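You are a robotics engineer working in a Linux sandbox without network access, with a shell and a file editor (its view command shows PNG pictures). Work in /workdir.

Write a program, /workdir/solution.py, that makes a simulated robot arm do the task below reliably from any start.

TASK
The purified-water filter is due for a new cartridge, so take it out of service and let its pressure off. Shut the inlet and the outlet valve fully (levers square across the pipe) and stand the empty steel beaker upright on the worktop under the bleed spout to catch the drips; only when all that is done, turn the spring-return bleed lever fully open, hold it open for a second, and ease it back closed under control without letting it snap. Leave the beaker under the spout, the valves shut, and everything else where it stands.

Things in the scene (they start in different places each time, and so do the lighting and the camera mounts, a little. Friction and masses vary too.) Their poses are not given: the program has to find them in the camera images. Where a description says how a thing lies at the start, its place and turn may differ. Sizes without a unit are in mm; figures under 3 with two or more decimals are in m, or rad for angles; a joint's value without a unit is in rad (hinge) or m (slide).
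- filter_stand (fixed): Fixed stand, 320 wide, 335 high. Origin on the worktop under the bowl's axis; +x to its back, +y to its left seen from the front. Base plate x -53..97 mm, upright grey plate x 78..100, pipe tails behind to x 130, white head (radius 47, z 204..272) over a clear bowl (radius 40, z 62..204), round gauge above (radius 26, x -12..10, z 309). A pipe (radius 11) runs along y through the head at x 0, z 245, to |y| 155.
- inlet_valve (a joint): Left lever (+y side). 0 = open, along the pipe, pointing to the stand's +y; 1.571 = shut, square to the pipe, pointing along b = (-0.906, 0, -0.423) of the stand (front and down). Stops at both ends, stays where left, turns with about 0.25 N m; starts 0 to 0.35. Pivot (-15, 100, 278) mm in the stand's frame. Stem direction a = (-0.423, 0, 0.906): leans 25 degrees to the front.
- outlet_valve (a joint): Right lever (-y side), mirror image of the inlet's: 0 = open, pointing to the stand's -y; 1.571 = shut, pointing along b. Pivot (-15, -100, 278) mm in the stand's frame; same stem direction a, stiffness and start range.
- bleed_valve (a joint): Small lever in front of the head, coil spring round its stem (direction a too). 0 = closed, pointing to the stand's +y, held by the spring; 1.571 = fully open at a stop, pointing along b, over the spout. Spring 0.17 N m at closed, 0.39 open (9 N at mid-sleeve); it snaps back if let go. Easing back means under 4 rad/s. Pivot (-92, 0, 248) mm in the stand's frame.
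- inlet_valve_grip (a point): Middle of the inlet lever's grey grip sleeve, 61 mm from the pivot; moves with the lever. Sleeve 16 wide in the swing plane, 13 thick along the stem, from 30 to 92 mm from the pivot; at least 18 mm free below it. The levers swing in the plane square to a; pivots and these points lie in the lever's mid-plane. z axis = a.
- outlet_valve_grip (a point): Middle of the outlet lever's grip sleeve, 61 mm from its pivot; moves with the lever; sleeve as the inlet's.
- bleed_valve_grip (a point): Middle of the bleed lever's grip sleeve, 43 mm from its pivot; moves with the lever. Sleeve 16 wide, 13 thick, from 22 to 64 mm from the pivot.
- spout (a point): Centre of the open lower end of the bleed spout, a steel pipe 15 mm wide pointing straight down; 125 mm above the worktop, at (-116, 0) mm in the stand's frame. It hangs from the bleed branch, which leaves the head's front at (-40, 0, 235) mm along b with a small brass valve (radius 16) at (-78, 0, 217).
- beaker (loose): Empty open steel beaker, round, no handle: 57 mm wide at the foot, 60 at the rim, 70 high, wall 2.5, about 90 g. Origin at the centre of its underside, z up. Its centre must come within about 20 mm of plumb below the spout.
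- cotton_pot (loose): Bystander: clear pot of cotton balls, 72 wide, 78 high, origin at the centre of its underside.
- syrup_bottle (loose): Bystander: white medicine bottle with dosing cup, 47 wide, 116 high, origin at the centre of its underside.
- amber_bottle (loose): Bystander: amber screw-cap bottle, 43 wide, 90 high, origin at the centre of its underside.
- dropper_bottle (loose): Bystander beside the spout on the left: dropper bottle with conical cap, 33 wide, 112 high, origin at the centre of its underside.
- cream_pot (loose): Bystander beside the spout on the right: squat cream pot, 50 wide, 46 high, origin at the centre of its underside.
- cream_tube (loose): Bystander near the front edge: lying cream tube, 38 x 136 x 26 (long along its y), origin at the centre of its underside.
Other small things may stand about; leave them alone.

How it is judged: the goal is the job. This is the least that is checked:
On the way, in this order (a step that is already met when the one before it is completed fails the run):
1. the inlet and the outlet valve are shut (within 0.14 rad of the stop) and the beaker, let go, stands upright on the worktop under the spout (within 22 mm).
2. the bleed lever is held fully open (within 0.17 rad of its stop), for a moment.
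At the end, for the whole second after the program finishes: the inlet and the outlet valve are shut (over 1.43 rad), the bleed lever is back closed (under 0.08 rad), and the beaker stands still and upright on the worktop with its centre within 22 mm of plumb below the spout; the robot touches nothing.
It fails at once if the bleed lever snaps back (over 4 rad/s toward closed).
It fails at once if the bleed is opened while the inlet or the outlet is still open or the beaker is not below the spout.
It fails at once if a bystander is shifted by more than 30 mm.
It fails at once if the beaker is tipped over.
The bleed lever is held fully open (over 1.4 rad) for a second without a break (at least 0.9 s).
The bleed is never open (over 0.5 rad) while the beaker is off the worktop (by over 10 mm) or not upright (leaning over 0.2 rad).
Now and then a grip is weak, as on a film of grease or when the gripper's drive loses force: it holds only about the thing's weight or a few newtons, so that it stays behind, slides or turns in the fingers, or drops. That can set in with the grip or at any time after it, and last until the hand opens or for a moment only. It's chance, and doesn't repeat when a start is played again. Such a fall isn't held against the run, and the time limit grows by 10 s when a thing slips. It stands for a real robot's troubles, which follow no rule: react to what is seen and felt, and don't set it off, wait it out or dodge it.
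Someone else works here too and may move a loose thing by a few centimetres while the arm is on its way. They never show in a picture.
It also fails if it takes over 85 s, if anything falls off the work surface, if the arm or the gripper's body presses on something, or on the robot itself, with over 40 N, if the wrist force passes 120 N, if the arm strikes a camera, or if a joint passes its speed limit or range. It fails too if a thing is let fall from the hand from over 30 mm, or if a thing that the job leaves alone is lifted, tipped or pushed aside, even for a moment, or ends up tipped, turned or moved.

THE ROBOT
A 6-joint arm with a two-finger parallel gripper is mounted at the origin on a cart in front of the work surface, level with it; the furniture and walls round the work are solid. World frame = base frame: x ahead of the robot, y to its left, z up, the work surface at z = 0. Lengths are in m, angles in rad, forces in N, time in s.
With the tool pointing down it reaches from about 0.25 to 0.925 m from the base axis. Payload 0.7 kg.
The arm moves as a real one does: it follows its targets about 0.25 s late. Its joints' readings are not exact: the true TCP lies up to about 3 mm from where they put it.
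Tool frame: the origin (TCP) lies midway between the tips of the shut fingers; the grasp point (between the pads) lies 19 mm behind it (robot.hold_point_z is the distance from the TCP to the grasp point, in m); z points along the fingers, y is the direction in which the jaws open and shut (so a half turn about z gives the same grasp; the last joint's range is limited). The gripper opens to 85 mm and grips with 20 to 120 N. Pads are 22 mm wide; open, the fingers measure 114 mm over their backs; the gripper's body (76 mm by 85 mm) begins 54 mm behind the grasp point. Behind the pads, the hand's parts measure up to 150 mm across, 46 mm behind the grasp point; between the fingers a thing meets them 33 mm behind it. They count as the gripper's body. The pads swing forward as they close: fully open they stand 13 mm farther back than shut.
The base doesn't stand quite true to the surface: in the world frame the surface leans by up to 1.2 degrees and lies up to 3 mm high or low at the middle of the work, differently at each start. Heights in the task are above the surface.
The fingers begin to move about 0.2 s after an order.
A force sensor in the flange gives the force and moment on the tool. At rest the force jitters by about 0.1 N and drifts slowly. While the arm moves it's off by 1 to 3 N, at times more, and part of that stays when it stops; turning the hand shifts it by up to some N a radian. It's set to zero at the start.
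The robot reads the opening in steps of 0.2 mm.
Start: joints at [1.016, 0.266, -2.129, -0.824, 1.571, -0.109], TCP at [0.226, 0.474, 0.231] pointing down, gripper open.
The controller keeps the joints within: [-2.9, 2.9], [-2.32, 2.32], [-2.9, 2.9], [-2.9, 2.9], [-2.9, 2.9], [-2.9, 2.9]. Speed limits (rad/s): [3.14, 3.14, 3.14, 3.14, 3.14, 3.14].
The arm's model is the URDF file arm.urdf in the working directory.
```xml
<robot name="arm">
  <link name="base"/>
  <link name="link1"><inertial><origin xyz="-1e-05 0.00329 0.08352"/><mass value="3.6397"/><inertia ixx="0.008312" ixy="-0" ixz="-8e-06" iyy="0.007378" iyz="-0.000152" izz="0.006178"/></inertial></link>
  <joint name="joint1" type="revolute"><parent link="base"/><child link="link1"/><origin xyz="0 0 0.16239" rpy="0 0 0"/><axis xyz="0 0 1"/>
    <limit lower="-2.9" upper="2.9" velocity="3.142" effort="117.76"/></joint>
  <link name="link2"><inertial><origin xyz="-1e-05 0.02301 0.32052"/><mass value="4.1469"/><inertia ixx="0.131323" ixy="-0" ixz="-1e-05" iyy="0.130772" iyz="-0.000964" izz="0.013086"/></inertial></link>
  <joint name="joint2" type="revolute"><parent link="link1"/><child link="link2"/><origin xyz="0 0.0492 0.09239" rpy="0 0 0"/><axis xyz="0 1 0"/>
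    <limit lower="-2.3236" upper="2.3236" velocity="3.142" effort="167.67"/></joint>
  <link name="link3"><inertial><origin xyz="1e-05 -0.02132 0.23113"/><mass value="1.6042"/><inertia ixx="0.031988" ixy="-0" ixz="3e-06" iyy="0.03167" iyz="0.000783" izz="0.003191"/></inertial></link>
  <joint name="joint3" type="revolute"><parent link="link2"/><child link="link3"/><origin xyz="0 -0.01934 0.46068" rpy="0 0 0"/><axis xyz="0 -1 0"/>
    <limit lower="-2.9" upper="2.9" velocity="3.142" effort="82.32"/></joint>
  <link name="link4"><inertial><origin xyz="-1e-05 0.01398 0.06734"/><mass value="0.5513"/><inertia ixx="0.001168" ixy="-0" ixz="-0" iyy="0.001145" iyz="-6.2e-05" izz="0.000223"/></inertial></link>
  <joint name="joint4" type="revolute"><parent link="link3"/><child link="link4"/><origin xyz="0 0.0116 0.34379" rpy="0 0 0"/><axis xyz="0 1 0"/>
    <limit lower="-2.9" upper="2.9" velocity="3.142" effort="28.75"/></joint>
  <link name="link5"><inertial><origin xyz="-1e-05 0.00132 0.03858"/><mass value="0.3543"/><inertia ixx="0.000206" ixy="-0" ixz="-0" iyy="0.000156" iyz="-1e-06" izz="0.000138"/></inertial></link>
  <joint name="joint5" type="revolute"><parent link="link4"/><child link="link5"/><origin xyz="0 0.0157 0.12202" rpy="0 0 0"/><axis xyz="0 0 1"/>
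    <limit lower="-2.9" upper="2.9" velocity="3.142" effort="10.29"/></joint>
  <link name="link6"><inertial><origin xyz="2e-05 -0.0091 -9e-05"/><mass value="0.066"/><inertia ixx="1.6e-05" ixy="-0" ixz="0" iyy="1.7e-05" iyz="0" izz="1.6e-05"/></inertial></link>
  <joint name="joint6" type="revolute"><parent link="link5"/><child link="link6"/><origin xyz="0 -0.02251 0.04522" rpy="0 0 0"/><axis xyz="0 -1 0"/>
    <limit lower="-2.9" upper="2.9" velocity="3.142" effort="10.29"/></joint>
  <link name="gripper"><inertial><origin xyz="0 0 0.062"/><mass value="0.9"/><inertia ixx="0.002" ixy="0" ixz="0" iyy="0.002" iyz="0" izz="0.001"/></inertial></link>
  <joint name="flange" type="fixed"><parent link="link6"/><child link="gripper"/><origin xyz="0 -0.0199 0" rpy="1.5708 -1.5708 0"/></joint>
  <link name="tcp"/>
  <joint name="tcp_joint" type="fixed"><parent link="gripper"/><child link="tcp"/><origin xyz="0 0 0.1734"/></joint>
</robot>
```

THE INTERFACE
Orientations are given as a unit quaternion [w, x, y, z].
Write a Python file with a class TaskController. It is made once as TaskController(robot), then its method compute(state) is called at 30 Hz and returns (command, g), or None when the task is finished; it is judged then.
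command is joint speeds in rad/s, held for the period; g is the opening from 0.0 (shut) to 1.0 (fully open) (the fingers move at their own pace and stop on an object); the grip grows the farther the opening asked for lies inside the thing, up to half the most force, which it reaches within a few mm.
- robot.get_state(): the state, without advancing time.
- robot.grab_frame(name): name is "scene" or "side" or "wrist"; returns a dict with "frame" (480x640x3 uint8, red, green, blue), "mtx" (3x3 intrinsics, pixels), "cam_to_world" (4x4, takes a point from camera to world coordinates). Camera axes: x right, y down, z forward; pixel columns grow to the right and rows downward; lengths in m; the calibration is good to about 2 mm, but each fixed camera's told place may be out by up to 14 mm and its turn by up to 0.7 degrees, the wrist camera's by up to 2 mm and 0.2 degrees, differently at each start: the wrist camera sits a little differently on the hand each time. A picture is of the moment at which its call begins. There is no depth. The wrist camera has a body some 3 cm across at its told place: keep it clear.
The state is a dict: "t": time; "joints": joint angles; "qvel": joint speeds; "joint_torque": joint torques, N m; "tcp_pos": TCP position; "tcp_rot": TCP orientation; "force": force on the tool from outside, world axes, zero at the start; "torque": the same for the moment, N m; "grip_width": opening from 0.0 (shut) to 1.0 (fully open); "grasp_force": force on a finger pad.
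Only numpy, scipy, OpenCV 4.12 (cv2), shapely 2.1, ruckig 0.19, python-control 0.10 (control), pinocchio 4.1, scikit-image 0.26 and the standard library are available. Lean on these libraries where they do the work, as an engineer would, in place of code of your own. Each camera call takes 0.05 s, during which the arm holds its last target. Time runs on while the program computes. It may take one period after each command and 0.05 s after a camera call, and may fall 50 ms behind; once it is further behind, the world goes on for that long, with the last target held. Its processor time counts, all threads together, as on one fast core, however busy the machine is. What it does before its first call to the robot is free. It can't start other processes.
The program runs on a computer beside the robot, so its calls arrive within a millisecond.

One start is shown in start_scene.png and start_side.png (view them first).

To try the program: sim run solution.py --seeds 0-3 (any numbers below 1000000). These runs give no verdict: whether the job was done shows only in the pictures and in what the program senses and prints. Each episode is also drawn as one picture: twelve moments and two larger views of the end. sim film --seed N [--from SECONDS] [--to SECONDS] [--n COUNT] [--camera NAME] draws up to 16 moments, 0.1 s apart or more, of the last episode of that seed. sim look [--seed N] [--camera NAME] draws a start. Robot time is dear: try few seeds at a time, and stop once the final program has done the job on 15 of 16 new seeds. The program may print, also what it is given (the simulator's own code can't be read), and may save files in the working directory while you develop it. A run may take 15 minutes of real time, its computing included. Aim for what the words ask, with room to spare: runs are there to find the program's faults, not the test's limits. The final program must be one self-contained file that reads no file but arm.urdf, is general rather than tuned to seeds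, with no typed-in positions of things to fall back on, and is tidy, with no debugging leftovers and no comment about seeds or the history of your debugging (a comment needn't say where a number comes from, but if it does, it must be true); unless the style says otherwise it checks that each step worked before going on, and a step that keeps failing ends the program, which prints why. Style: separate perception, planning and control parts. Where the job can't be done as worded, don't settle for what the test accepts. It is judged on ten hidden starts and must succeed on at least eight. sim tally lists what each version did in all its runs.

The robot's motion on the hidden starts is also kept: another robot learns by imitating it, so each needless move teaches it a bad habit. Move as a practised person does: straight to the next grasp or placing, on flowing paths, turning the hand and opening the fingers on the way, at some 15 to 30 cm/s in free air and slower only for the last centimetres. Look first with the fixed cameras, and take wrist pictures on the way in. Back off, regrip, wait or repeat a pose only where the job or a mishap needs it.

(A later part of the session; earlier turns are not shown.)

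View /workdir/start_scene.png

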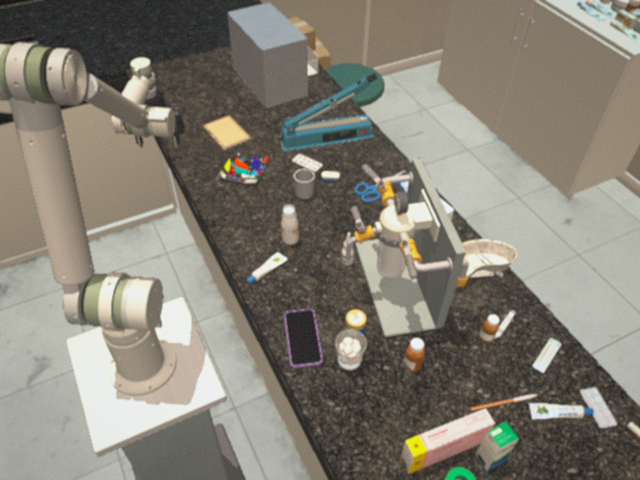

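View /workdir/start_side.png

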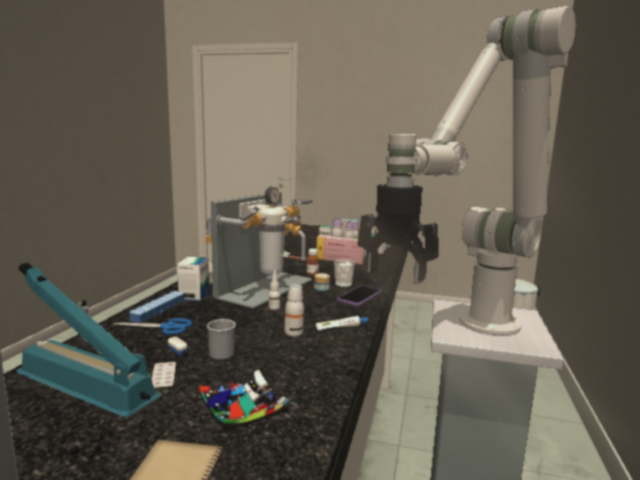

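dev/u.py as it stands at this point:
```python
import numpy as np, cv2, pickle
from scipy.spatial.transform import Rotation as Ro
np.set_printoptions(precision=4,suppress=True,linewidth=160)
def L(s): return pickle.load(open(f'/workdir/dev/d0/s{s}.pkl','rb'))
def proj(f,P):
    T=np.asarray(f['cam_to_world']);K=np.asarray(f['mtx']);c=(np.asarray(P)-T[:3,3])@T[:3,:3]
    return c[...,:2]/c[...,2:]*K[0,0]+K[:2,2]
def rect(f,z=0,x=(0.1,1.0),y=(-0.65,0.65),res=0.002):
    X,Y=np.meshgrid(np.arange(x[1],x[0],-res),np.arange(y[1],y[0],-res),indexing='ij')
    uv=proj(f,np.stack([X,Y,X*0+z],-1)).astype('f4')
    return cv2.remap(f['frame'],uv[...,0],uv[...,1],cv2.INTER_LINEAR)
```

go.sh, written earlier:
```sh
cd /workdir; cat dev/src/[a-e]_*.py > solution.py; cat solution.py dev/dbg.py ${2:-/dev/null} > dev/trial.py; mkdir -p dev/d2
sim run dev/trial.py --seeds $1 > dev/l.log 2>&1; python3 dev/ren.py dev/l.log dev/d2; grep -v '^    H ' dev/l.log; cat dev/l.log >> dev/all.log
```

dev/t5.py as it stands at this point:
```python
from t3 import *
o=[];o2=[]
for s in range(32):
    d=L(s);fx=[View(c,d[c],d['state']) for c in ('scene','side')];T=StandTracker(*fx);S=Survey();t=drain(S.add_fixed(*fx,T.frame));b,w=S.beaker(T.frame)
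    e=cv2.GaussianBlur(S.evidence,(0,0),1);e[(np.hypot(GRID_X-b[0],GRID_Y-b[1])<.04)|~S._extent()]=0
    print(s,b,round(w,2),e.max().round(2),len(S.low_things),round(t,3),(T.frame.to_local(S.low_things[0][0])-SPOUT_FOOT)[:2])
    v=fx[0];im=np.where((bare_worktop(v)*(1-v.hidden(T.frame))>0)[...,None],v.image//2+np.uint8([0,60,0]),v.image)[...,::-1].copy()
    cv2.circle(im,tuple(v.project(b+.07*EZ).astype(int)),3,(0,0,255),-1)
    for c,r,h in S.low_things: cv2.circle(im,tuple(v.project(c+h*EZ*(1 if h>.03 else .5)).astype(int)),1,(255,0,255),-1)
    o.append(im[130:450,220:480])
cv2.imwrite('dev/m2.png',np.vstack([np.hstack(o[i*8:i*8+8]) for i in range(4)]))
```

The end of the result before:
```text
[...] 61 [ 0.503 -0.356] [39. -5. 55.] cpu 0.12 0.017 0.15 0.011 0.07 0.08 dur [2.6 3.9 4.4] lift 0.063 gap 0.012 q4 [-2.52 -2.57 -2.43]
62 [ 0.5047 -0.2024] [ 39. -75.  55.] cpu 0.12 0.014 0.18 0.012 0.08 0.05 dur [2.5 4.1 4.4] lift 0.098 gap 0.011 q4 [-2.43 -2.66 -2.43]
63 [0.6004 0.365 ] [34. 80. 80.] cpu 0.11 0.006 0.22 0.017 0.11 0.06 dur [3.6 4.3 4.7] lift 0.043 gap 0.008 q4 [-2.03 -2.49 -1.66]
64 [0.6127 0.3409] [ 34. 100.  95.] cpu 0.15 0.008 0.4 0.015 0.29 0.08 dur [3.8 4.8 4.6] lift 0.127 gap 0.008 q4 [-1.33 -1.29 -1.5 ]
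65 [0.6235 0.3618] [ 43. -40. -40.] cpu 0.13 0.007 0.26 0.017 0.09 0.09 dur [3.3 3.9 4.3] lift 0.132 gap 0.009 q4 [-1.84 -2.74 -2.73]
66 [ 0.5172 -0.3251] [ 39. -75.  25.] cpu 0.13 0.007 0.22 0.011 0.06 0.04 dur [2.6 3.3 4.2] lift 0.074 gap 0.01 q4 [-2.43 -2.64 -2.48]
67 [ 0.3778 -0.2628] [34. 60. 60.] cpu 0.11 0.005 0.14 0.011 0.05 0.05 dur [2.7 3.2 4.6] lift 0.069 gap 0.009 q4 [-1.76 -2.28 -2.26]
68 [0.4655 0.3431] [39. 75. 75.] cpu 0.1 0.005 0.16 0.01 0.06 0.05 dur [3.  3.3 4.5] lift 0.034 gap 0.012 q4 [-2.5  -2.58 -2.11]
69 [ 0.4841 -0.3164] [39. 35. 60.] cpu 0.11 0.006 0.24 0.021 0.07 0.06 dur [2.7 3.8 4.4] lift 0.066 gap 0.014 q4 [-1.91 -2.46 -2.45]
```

```bash
cd /workdir; bash dev/go.sh 8
```

```text
seed 8: ran (23.64 s, 0.29 s of it while the program computed)
  peaks (forces smoothed over 0.04 s; joint_speed as a share of its limit): {'wrist_N': 34.1, 'joint_speed': 0.48}; upsets: ['beaker was moved 16 mm at 9.4 s']
  printed:
      [0.17-4.30] shut_valve    off 
      [4.30-8.07] shut_valve  [ 0.5    -0.125   0.0006]  off 
      [8.07-10.57] reach there [ 0.5008 -0.1218 -0.0014] [39. 65. 65.] off 
      [10.57-13.98] carry placed [ 0.4774  0.1127 -0.0024]  off 
      [14.25-18.42] open_bleed True [ 0.4785  0.1113 -0.0013]  off [ 1.4 -1.8 -1.9]
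    Done at 22.2 s: valves shut, beaker under the spout, pressure let off.
      [18.42-22.17] close_bleed  [ 0.4785  0.1113 -0.0013]  off 
seed 8 drawn, picture: /workdir/pics/film_35_8.png
1 run
```

View /workdir/pics/film_35_8.png

```bash
cd /workdir/dev; cat > an.py <<'E'
from u import *
import os,sys,time;os.chdir('/workdir');exec(open('solution.py').read())
def load(s):
    d=pickle.load(open(f'dev/d2/s{s}.pkl','rb'));d['S']=Frame(*d['stand']);return d
def top(h): return cv2.resize(cv2.applyColorMap((h*1250).clip(0,255).astype('u1'),cv2.COLORMAP_JET).transpose(1,0,2)[::-1,::-1],None,fx=3,fy=3,interpolation=cv2.INTER_NEAREST)
def plot(t,rows,W=1900,H=190):
    out=[]
    for name,ys in rows:
        im=np.full((H,W,3),255,'u1');ys=np.atleast_2d(ys);lo,hi=ys.min(),ys.max()+1e-9
        for k in range(int(t[0])+1,int(t[-1])+1): x=int((k-t[0])/(t[-1]-t[0])*W);cv2.line(im,(x,0),(x,H),(220,220,220));cv2.putText(im,str(k),(x+2,H-4),0,.4,(90,90,90))
        y0=int(H-6-(0-lo)/(hi-lo)*(H-12));cv2.line(im,(0,y0),(W,y0),(200,200,200))
        for y,c in zip(ys,((0,0,220),(0,150,0),(220,0,0),(0,150,200),(200,0,200),(0,0,0))): cv2.polylines(im,[np.c_[(t-t[0])/(t[-1]-t[0])*W,H-6-(y-lo)/(hi-lo)*(H-12)].astype(np.int32)],False,c,1,cv2.LINE_AA)
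        cv2.putText(im,f'{name} {lo:.3f}..{hi:.3f}',(4,14),0,.5,(0,0,0));out.append(im)
    return np.vstack(out)
if __name__=='__main__':
    d=load(sys.argv[1]);lg=d['log'][:-1];S=d['S'];t=np.array([l['st']['t'] for l in lg]);P=np.array([hand_pose(l['st']) for l in lg]);F=np.array([l['st']['force'] for l in lg])
    v=np.linalg.norm(np.gradient(P[:,:3],t,axis=0),axis=1)
    cv2.imwrite('dev/m.png',plot(t,[('speed',v),('force',(F@S.rotation).T),('qvel',np.array([l['st']['qvel'] for l in lg]).T),('cmd',np.array([l['out'][0] for l in lg]).T),('grip',np.array([[l['st']['grip_width'],l['out'][1],l['st']['grasp_force']/100] for l in lg]).T),('cpu',np.array([l['cpu'] for l in lg])),('z',P[:,2])]))
    for i,l in enumerate(lg):
        if np.linalg.norm(F[i])>7 and len(sys.argv)>2:
            lv=min(LEVERS,key=lambda v:np.linalg.norm(S.to_world(v.pivot)-P[i,:3]));print(round(t[i],2),lv.name,round(pushed_angle(S,lv,P[i]),3),round(pushed_angle(S,lv,l['tgt']),3),(F[i]@S.rotation).round(1),P[i,2].round(4))
    for e in d['ev']:
        if e[2]<.2: print(round(e[0],2),e[3], None if e[3] is None else (tool_axes(e[4])@(e[3]-e[4][:3])*1000).round(1))
    w=[cv2.putText(cv2.resize(f['frame'][...,::-1],(320,240),interpolation=cv2.INTER_AREA),f"{st['t']:.2f}",(3,15),0,.5,(0,255,255)) for n,f,st,ph in d['fr'][2:]];w+=[w[0]*0]*6
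    cv2.imwrite('dev/m2.png',np.vstack([np.hstack(w[i*6:i*6+6]) for i in range(len(w)//6)]))
E
python3 an.py 8 f
```

View /workdir/dev/m.png

View /workdir/dev/m2.png

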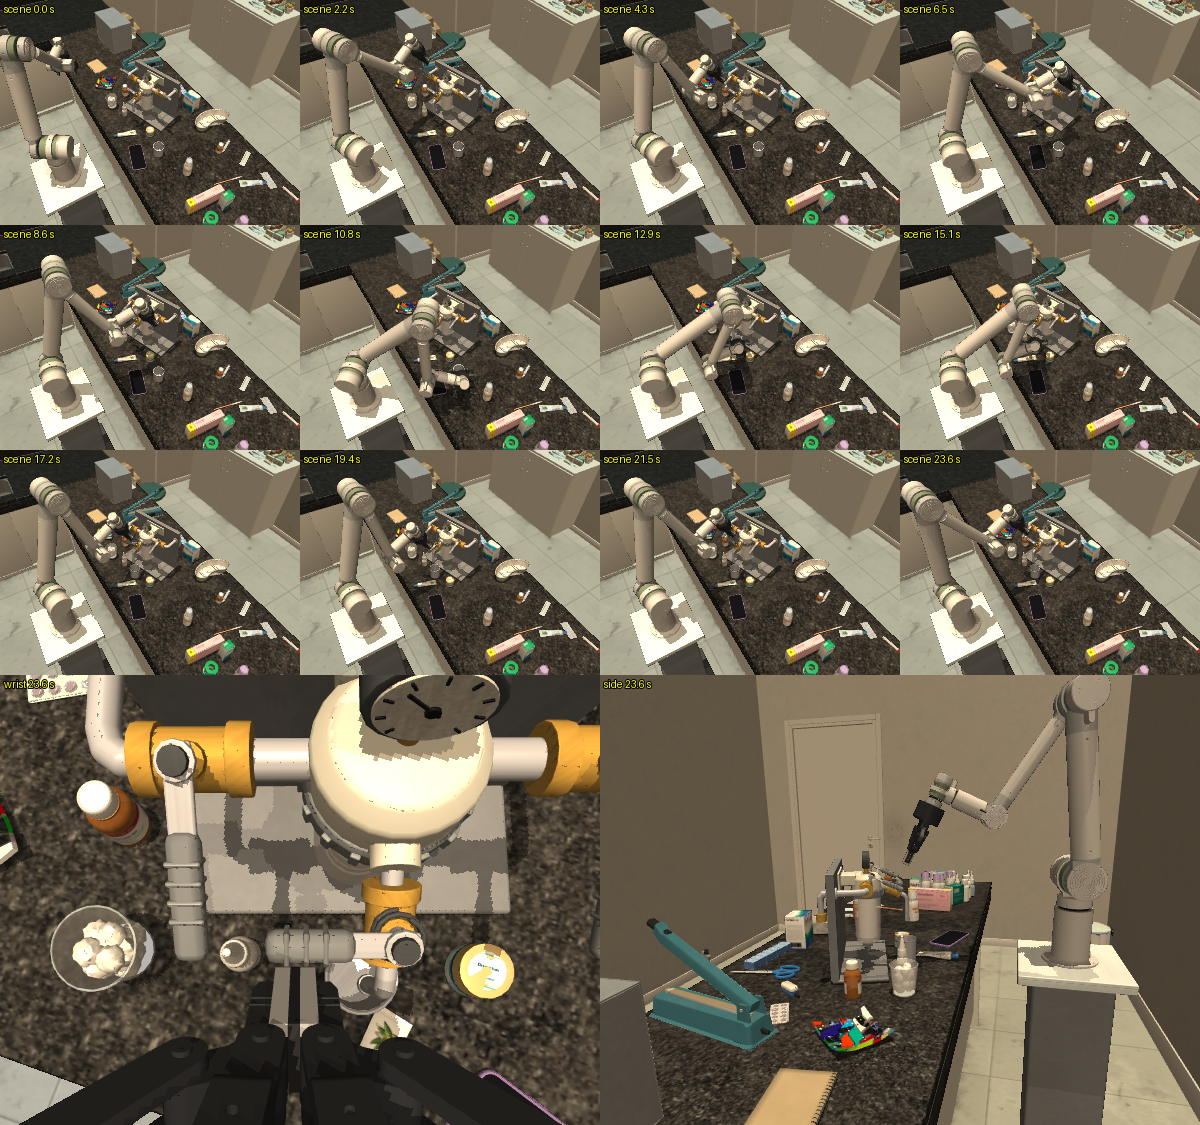

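```text
3.8 inlet 0.998 1.386 [5.6 4.6 0.3] 0.2499
3.83 inlet 1.038 1.425 [5.6 4.3 0.4] 0.249
3.9 inlet 1.127 1.485 [ 5.   5.4 -0.2] 0.2473
3.93 inlet 1.167 1.495 [ 5.4  5.  -0.5] 0.2466
3.97 inlet 1.217 1.505 [ 4.3  6.6 -0.7] 0.2459
4.03 inlet 1.296 1.524 [3.2 7.3 0.4] 0.2446
4.07 inlet 1.336 1.534 [ 3.   7.4 -0.4] 0.2442
4.1 inlet 1.366 1.534 [ 3.   6.9 -1.3] 0.2438
4.13 inlet 1.395 1.544 [ 2.9  6.8 -1.3] 0.2435
4.2 inlet 1.445 1.564 [ 2.   7.  -1.3] 0.2431
4.23 inlet 1.465 1.574 [ 2.2  7.5 -1.4] 0.2429
4.27 inlet 1.475 1.574 [ 7.1 11.9 -2.3] 0.2429
4.3 inlet 1.475 1.475 [ 9.5 15.9 -3.8] 0.243
4.33 inlet 1.485 1.475 [11.7 18.7 -5. ] 0.2431
4.37 inlet 1.485 1.475 [13.  21.2 -5.4] 0.2431
4.4 inlet 1.485 1.475 [13.9 21.2 -5.8] 0.2431
4.43 inlet 1.485 1.485 [14.1 21.  -5.7] 0.2431
4.47 inlet 1.485 1.485 [14.2 21.2 -7.9] 0.2432
4.5 inlet 1.485 1.485 [ 14.9  20.7 -11.1] 0.2433
4.53 inlet 1.485 1.495 [ 14.7  21.5 -11.2] 0.2435
4.63 inlet 1.485 1.534 [  9.   18.5 -13.2] 0.2457
4.67 inlet 1.495 1.564 [ 1.2 13.4 -4.6] 0.2476
4.7 inlet 1.505 1.604 [ 0.4  8.8 -3.7] 0.2499
6.97 outlet 0.195 0.611 [2.7 5.5 4. ] 0.2741
7.0 outlet 0.244 0.661 [3.3 5.6 4.2] 0.2725
7.03 outlet 0.294 0.711 [3.6 6.1 3.4] 0.2706
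7.1 outlet 0.393 0.8 [3.8 6.6 2.3] 0.2672
7.13 outlet 0.453 0.85 [4.3 5.3 2.2] 0.2657
7.17 outlet 0.502 0.889 [4.7 5.1 1.8] 0.2642
7.3 outlet 0.691 1.078 [ 6.   3.4 -1.1] 0.2593
8.0 outlet 1.485 1.614 [ 8.6 -8.2 -1.9] 0.2437
8.03 outlet 1.485 1.624 [ 11.7 -11.8  -5.9] 0.2439
8.07 outlet 1.495 1.485 [ 14.3 -15.3  -7.6] 0.2439
8.1 outlet 1.495 1.495 [ 15.9 -17.5  -8.6] 0.244
8.13 outlet 1.495 1.495 [ 18.3 -20.  -10.7] 0.2441
8.17 outlet 1.495 1.495 [ 19.4 -20.2 -11.2] 0.2441
8.2 outlet 1.495 1.495 [ 19.7 -20.6 -11.2] 0.2441
8.23 outlet 1.495 1.505 [ 20.1 -20.3 -11.6] 0.2441
8.27 outlet 1.495 1.505 [ 19.8 -21.1 -13.3] 0.2442
8.3 outlet 1.495 1.495 [ 22.2 -21.6 -13.7] 0.2443
8.33 outlet 1.495 1.495 [ 19.3 -20.  -13.1] 0.2446
8.37 outlet 1.495 1.495 [ 16.5 -17.5 -16.1] 0.2451
8.4 outlet 1.505 1.485 [  6.  -14.1  -9.5] 0.246
8.43 outlet 1.515 1.475 [ 1.8 -6.8 -6.9] 0.248
13.98 bleed 1.931 1.931 [-1.9 -0.4  8.3] 0.0412
14.02 bleed 1.931 1.931 [-1.8  0.1 10.7] 0.0412
14.05 bleed 1.931 1.931 [-2.8 -0.  12.3] 0.0412
14.08 bleed 1.931 1.931 [-2.7  0.3 12.7] 0.0412
14.12 bleed 1.931 1.931 [-2.2  0.5 12.1] 0.0412
14.15 bleed 1.931 1.931 [-2.3  0.1 11.2] 0.0412
14.18 bleed 1.931 1.931 [-1.6 -0.3 10.7] 0.0412
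17.35 bleed 0.512 0.909 [7.2 1.7 1.3] 0.2395
17.38 bleed 0.542 0.939 [6.8 1.5 1.6] 0.2387
17.42 bleed 0.582 0.979 [8.1 1.4 2.3] 0.2379
17.45 bleed 0.621 1.018 [7.2 1.9 2.1] 0.2373
17.48 bleed 0.651 1.048 [7.2 1.7 1.6] 0.2365
17.52 bleed 0.691 1.088 [7.4 2.2 1.9] 0.2358
17.55 bleed 0.721 1.127 [7.3 3.  2.4] 0.2351
17.58 bleed 0.76 1.157 [6.8 3.6 2.6] 0.2344
17.62 bleed 0.79 1.197 [7.8 4.2 1.8] 0.2337
17.65 bleed 0.83 1.237 [7.8 4.  3.6] 0.233
17.68 bleed 0.86 1.266 [7.9 5.1 2.6] 0.2324
17.72 bleed 0.899 1.306 [8.4 5.6 2.4] 0.2317
17.75 bleed 0.929 1.336 [8.  6.  1.5] 0.2311
17.78 bleed 0.969 1.376 [8.  6.5 2.3] 0.2304
17.82 bleed 1.008 1.405 [8.6 6.6 1.8] 0.2298
17.85 bleed 1.038 1.445 [8.7 6.9 2.6] 0.2292
17.88 bleed 1.078 1.475 [7.9 7.7 2.5] 0.2287
17.92 bleed 1.108 1.505 [7.9 6.9 2.1] 0.2281
17.95 bleed 1.147 1.515 [7.8 7.4 3.1] 0.2276
17.98 bleed 1.177 1.524 [8.4 7.9 2.7] 0.2271
18.02 bleed 1.217 1.534 [7.6 9.3 3.1] 0.2266
18.05 bleed 1.247 1.554 [8.3 9.7 2.7] 0.2261
18.08 bleed 1.276 1.564 [8.1 9.  2.7] 0.2257
18.12 bleed 1.306 1.574 [7.  9.4 3.2] 0.2254
18.15 bleed 1.336 1.584 [ 7.  10.1  3.1] 0.2251
18.18 bleed 1.356 1.604 [ 6.7 10.3  3.2] 0.2248
18.22 bleed 1.376 1.614 [7.2 9.9 2.7] 0.2245
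18.25 bleed 1.395 1.634 [ 6.8 10.2  2.5] 0.2243
18.28 bleed 1.405 1.653 [ 7.2 10.8  2.4] 0.2241
18.32 bleed 1.425 1.663 [ 6.6 10.9  2.3] 0.224
18.35 bleed 1.435 1.683 [ 7.1 12.   2.6] 0.2239
18.38 bleed 1.435 1.693 [ 9.8 15.4  2. ] 0.2239
18.42 bleed 1.435 1.435 [10.9 17.8  2.1] 0.2239
18.45 bleed 1.445 1.435 [12.  20.   2.1] 0.2239
18.48 bleed 1.445 1.435 [12.5 21.3  2.1] 0.2239
18.52 bleed 1.445 1.435 [12.1 21.9  1.5] 0.224
18.55 bleed 1.445 1.435 [12.2 22.   0.8] 0.224
18.58 bleed 1.445 1.435 [11.7 20.9 -0.3] 0.224
18.62 bleed 1.435 1.435 [10.8 15.4 -0.9] 0.224
18.65 bleed 1.435 1.435 [10.1 12.7 -1.6] 0.2241
18.68 bleed 1.435 1.435 [ 8.3 10.9 -1.8] 0.224
18.72 bleed 1.435 1.435 [ 7.7 10.3 -2. ] 0.224
18.75 bleed 1.425 1.435 [ 7.3 10.5 -2. ] 0.2241
18.78 bleed 1.425 1.435 [ 7.5 10.2 -2.3] 0.2241
18.82 bleed 1.415 1.435 [ 7.3 10.4 -1.9] 0.2241
18.85 bleed 1.415 1.435 [ 6.9 10.6 -2. ] 0.2242
18.88 bleed 1.405 1.435 [ 7.1 10.4 -2.5] 0.2242
18.92 bleed 1.405 1.435 [ 7.  10.4 -2.3] 0.2242
18.95 bleed 1.405 1.435 [ 6.8 10.4 -2.3] 0.2242
18.98 bleed 1.405 1.435 [ 7.  10.5 -2. ] 0.2242
19.02 bleed 1.405 1.435 [ 7.  10.  -2.2] 0.2242
19.05 bleed 1.405 1.435 [ 6.7 10.2 -2.2] 0.2242
19.08 bleed 1.405 1.435 [ 7.3 10.5 -2.3] 0.2242
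19.12 bleed 1.405 1.435 [ 7.1  9.8 -2.4] 0.2243
19.15 bleed 1.405 1.435 [ 7.1 10.2 -2.6] 0.2242
19.18 bleed 1.405 1.435 [ 6.6  9.9 -2.4] 0.2243
19.22 bleed 1.405 1.435 [ 7.2 10.1 -2.4] 0.2243
19.25 bleed 1.405 1.435 [ 7.  10.1 -2.4] 0.2242
19.28 bleed 1.405 1.435 [ 7.2 10.3 -2.3] 0.2242
19.32 bleed 1.405 1.435 [ 7.1 10.  -2.4] 0.2243
19.35 bleed 1.395 1.435 [ 6.8 10.  -2.3] 0.2243
19.38 bleed 1.395 1.435 [ 7.4 10.6 -2.3] 0.2243
19.42 bleed 1.395 1.435 [ 6.8 10.1 -2.7] 0.2243
19.45 bleed 1.405 1.435 [ 7.   9.9 -2.1] 0.2243
19.48 bleed 1.395 1.435 [ 7.1 10.2 -2.3] 0.2243
19.52 bleed 1.405 1.435 [ 7.3 10.5 -2.2] 0.2243
19.55 bleed 1.395 1.415 [ 7.2  9.9 -2.5] 0.2243
19.58 bleed 1.395 1.376 [ 6.8 10.1 -2.7] 0.2243
19.62 bleed 1.395 1.336 [ 6.2 10.7 -2.1] 0.2242
19.65 bleed 1.395 1.306 [ 5.9 10.2 -1.8] 0.2243
19.68 bleed 1.395 1.266 [ 6.1 10.2 -1.2] 0.2242
19.72 bleed 1.395 1.247 [ 6.1  9.8 -0.2] 0.2242
19.75 bleed 1.376 1.217 [ 5.7  9.4 -0.3] 0.2243
19.78 bleed 1.366 1.187 [4.3 9.1 2. ] 0.2242
19.82 bleed 1.346 1.157 [1.7 8.9 4.7] 0.2241
19.85 bleed 1.326 1.127 [-0.   9.7  6.2] 0.2239
19.88 bleed 1.306 1.098 [-0.7  9.6  6. ] 0.2235
19.92 bleed 1.276 1.068 [-0.7  9.3  6.3] 0.2232
19.95 bleed 1.256 1.038 [-1.8  9.7  5.7] 0.223
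19.98 bleed 1.237 1.008 [-1.6  9.4  5. ] 0.2228
20.02 bleed 1.207 0.979 [-1.8  9.4  4.7] 0.2227
20.05 bleed 1.187 0.949 [-3.6 10.9  4.8] 0.2228
20.08 bleed 1.167 0.919 [-3.4 11.   5.2] 0.2229
20.12 bleed 1.137 0.889 [-3.7 10.5  5. ] 0.2231
20.15 bleed 1.118 0.86 [-4.4 10.8  3.7] 0.2233
20.18 bleed 1.088 0.83 [-3.7 10.3  3.6] 0.2235
20.22 bleed 1.068 0.8 [-3.9 11.7  2.6] 0.2238
20.25 bleed 1.038 0.77 [-3.5 10.8  2.2] 0.2241
20.28 bleed 1.018 0.74 [-4.2 11.5  2.5] 0.2245
20.32 bleed 0.989 0.711 [-4.4 11.5  1.7] 0.2248
20.35 bleed 0.959 0.671 [-4.  11.4  0.6] 0.2252
20.38 bleed 0.939 0.641 [-4.3 11.3  0.8] 0.2256
20.42 bleed 0.909 0.611 [-3.5 12.6 -0.4] 0.2261
20.45 bleed 0.879 0.582 [-3.6 13.2 -1.1] 0.2266
20.48 bleed 0.86 0.552 [-3.2 13.1 -0.8] 0.2271
20.52 bleed 0.83 0.512 [-2.6 12.6 -1.7] 0.2277
20.55 bleed 0.8 0.482 [-2.1 12.9 -1.2] 0.2283
20.58 bleed 0.77 0.453 [-0.7 12.8 -1.6] 0.2289
20.62 bleed 0.74 0.413 [-0.2 12.8 -1.7] 0.2296
20.65 bleed 0.711 0.383 [-0.2 13.2 -1.6] 0.2302
20.68 bleed 0.681 0.344 [ 0.2 13.7 -1.4] 0.2309
20.72 bleed 0.651 0.314 [ 0.7 12.4 -1.9] 0.2317
20.75 bleed 0.621 0.274 [ 0.4 12.4 -1.5] 0.2324
20.78 bleed 0.592 0.244 [ 0.9 12.2 -1.9] 0.2331
20.82 bleed 0.562 0.205 [ 0.9 11.1 -1.3] 0.2338
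20.85 bleed 0.522 0.175 [ 0.9 10.6 -0.5] 0.2345
20.88 bleed 0.492 0.135 [ 1.1 10.6 -0.6] 0.2352
20.92 bleed 0.463 0.095 [ 1.7 10.4 -0.9] 0.2359
20.95 bleed 0.433 0.066 [ 1.8  9.9 -1.2] 0.2366
20.98 bleed 0.393 0.026 [ 0.8  8.9 -0.7] 0.2373
21.02 bleed 0.363 -0.014 [ 1.3  9.3 -0.8] 0.238
21.05 bleed 0.334 -0.053 [ 1.2  9.8 -1.5] 0.2387
21.08 bleed 0.294 -0.093 [ 1.8  9.7 -1. ] 0.2394
21.12 bleed 0.264 -0.133 [ 1.4  8.7 -2. ] 0.2401
21.15 bleed 0.234 -0.163 [ 1.7  8.  -1.1] 0.2408
21.18 bleed 0.195 -0.182 [ 1.6  7.1 -1.6] 0.2414
21.22 bleed 0.165 -0.192 [ 3.   6.4 -2.1] 0.2422
21.25 bleed 0.135 -0.202 [ 3.4  5.9 -3.2] 0.2429
21.28 bleed 0.095 -0.202 [ 3.9  5.  -3.5] 0.2439
21.32 bleed 0.066 -0.202 [ 3.3  5.3 -3.5] 0.2452
21.35 bleed 0.026 -0.192 [ 2.5  5.9 -4. ] 0.2468
8.85 None None
9.1 None None
9.35 None None
9.6 [ 0.5011 -0.1225 -0.0022] [-121.9   14.   107.3]
9.85 [ 0.5007 -0.1223 -0.0014] [-80.8   3.3  85.1]
10.1 [ 0.5008 -0.1218 -0.0014] [-55.1   1.3  63. ]
11.08 [ 0.5019 -0.1214 -0.0011] [-41.2  -1.   17.7]
11.33 [ 0.5015 -0.1209 -0.0014] [-41.3  -0.9  18. ]
11.48 [ 0.4996 -0.1199  0.0023] [-41.2  -0.9  17.8]
11.63 [ 0.5005 -0.12    0.0117] [-41.3  -0.9  18.1]
11.78 [ 0.5    -0.1162  0.0235] [-41.2  -0.9  18.1]
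12.07 [ 0.4939 -0.0791  0.048 ] [-41.3  -0.9  18.3]
12.35 [ 0.4866 -0.0224  0.0663] [-41.3  -1.1  18.6]
12.63 [0.4836 0.0371 0.0647] [-41.3  -1.1  18.2]
12.92 None None
14.63 [ 0.4769  0.1119 -0.002 ] [-43.8  -0.6  21.5]
14.98 [ 0.4772  0.1116 -0.0021] [-52.6  -1.3  60.9]
15.33 [ 0.4779  0.1114 -0.0017] [-79.4  -3.7 121.5]
15.68 [ 0.4785  0.1113 -0.0013] [-103.2   13.2  195.4]
```

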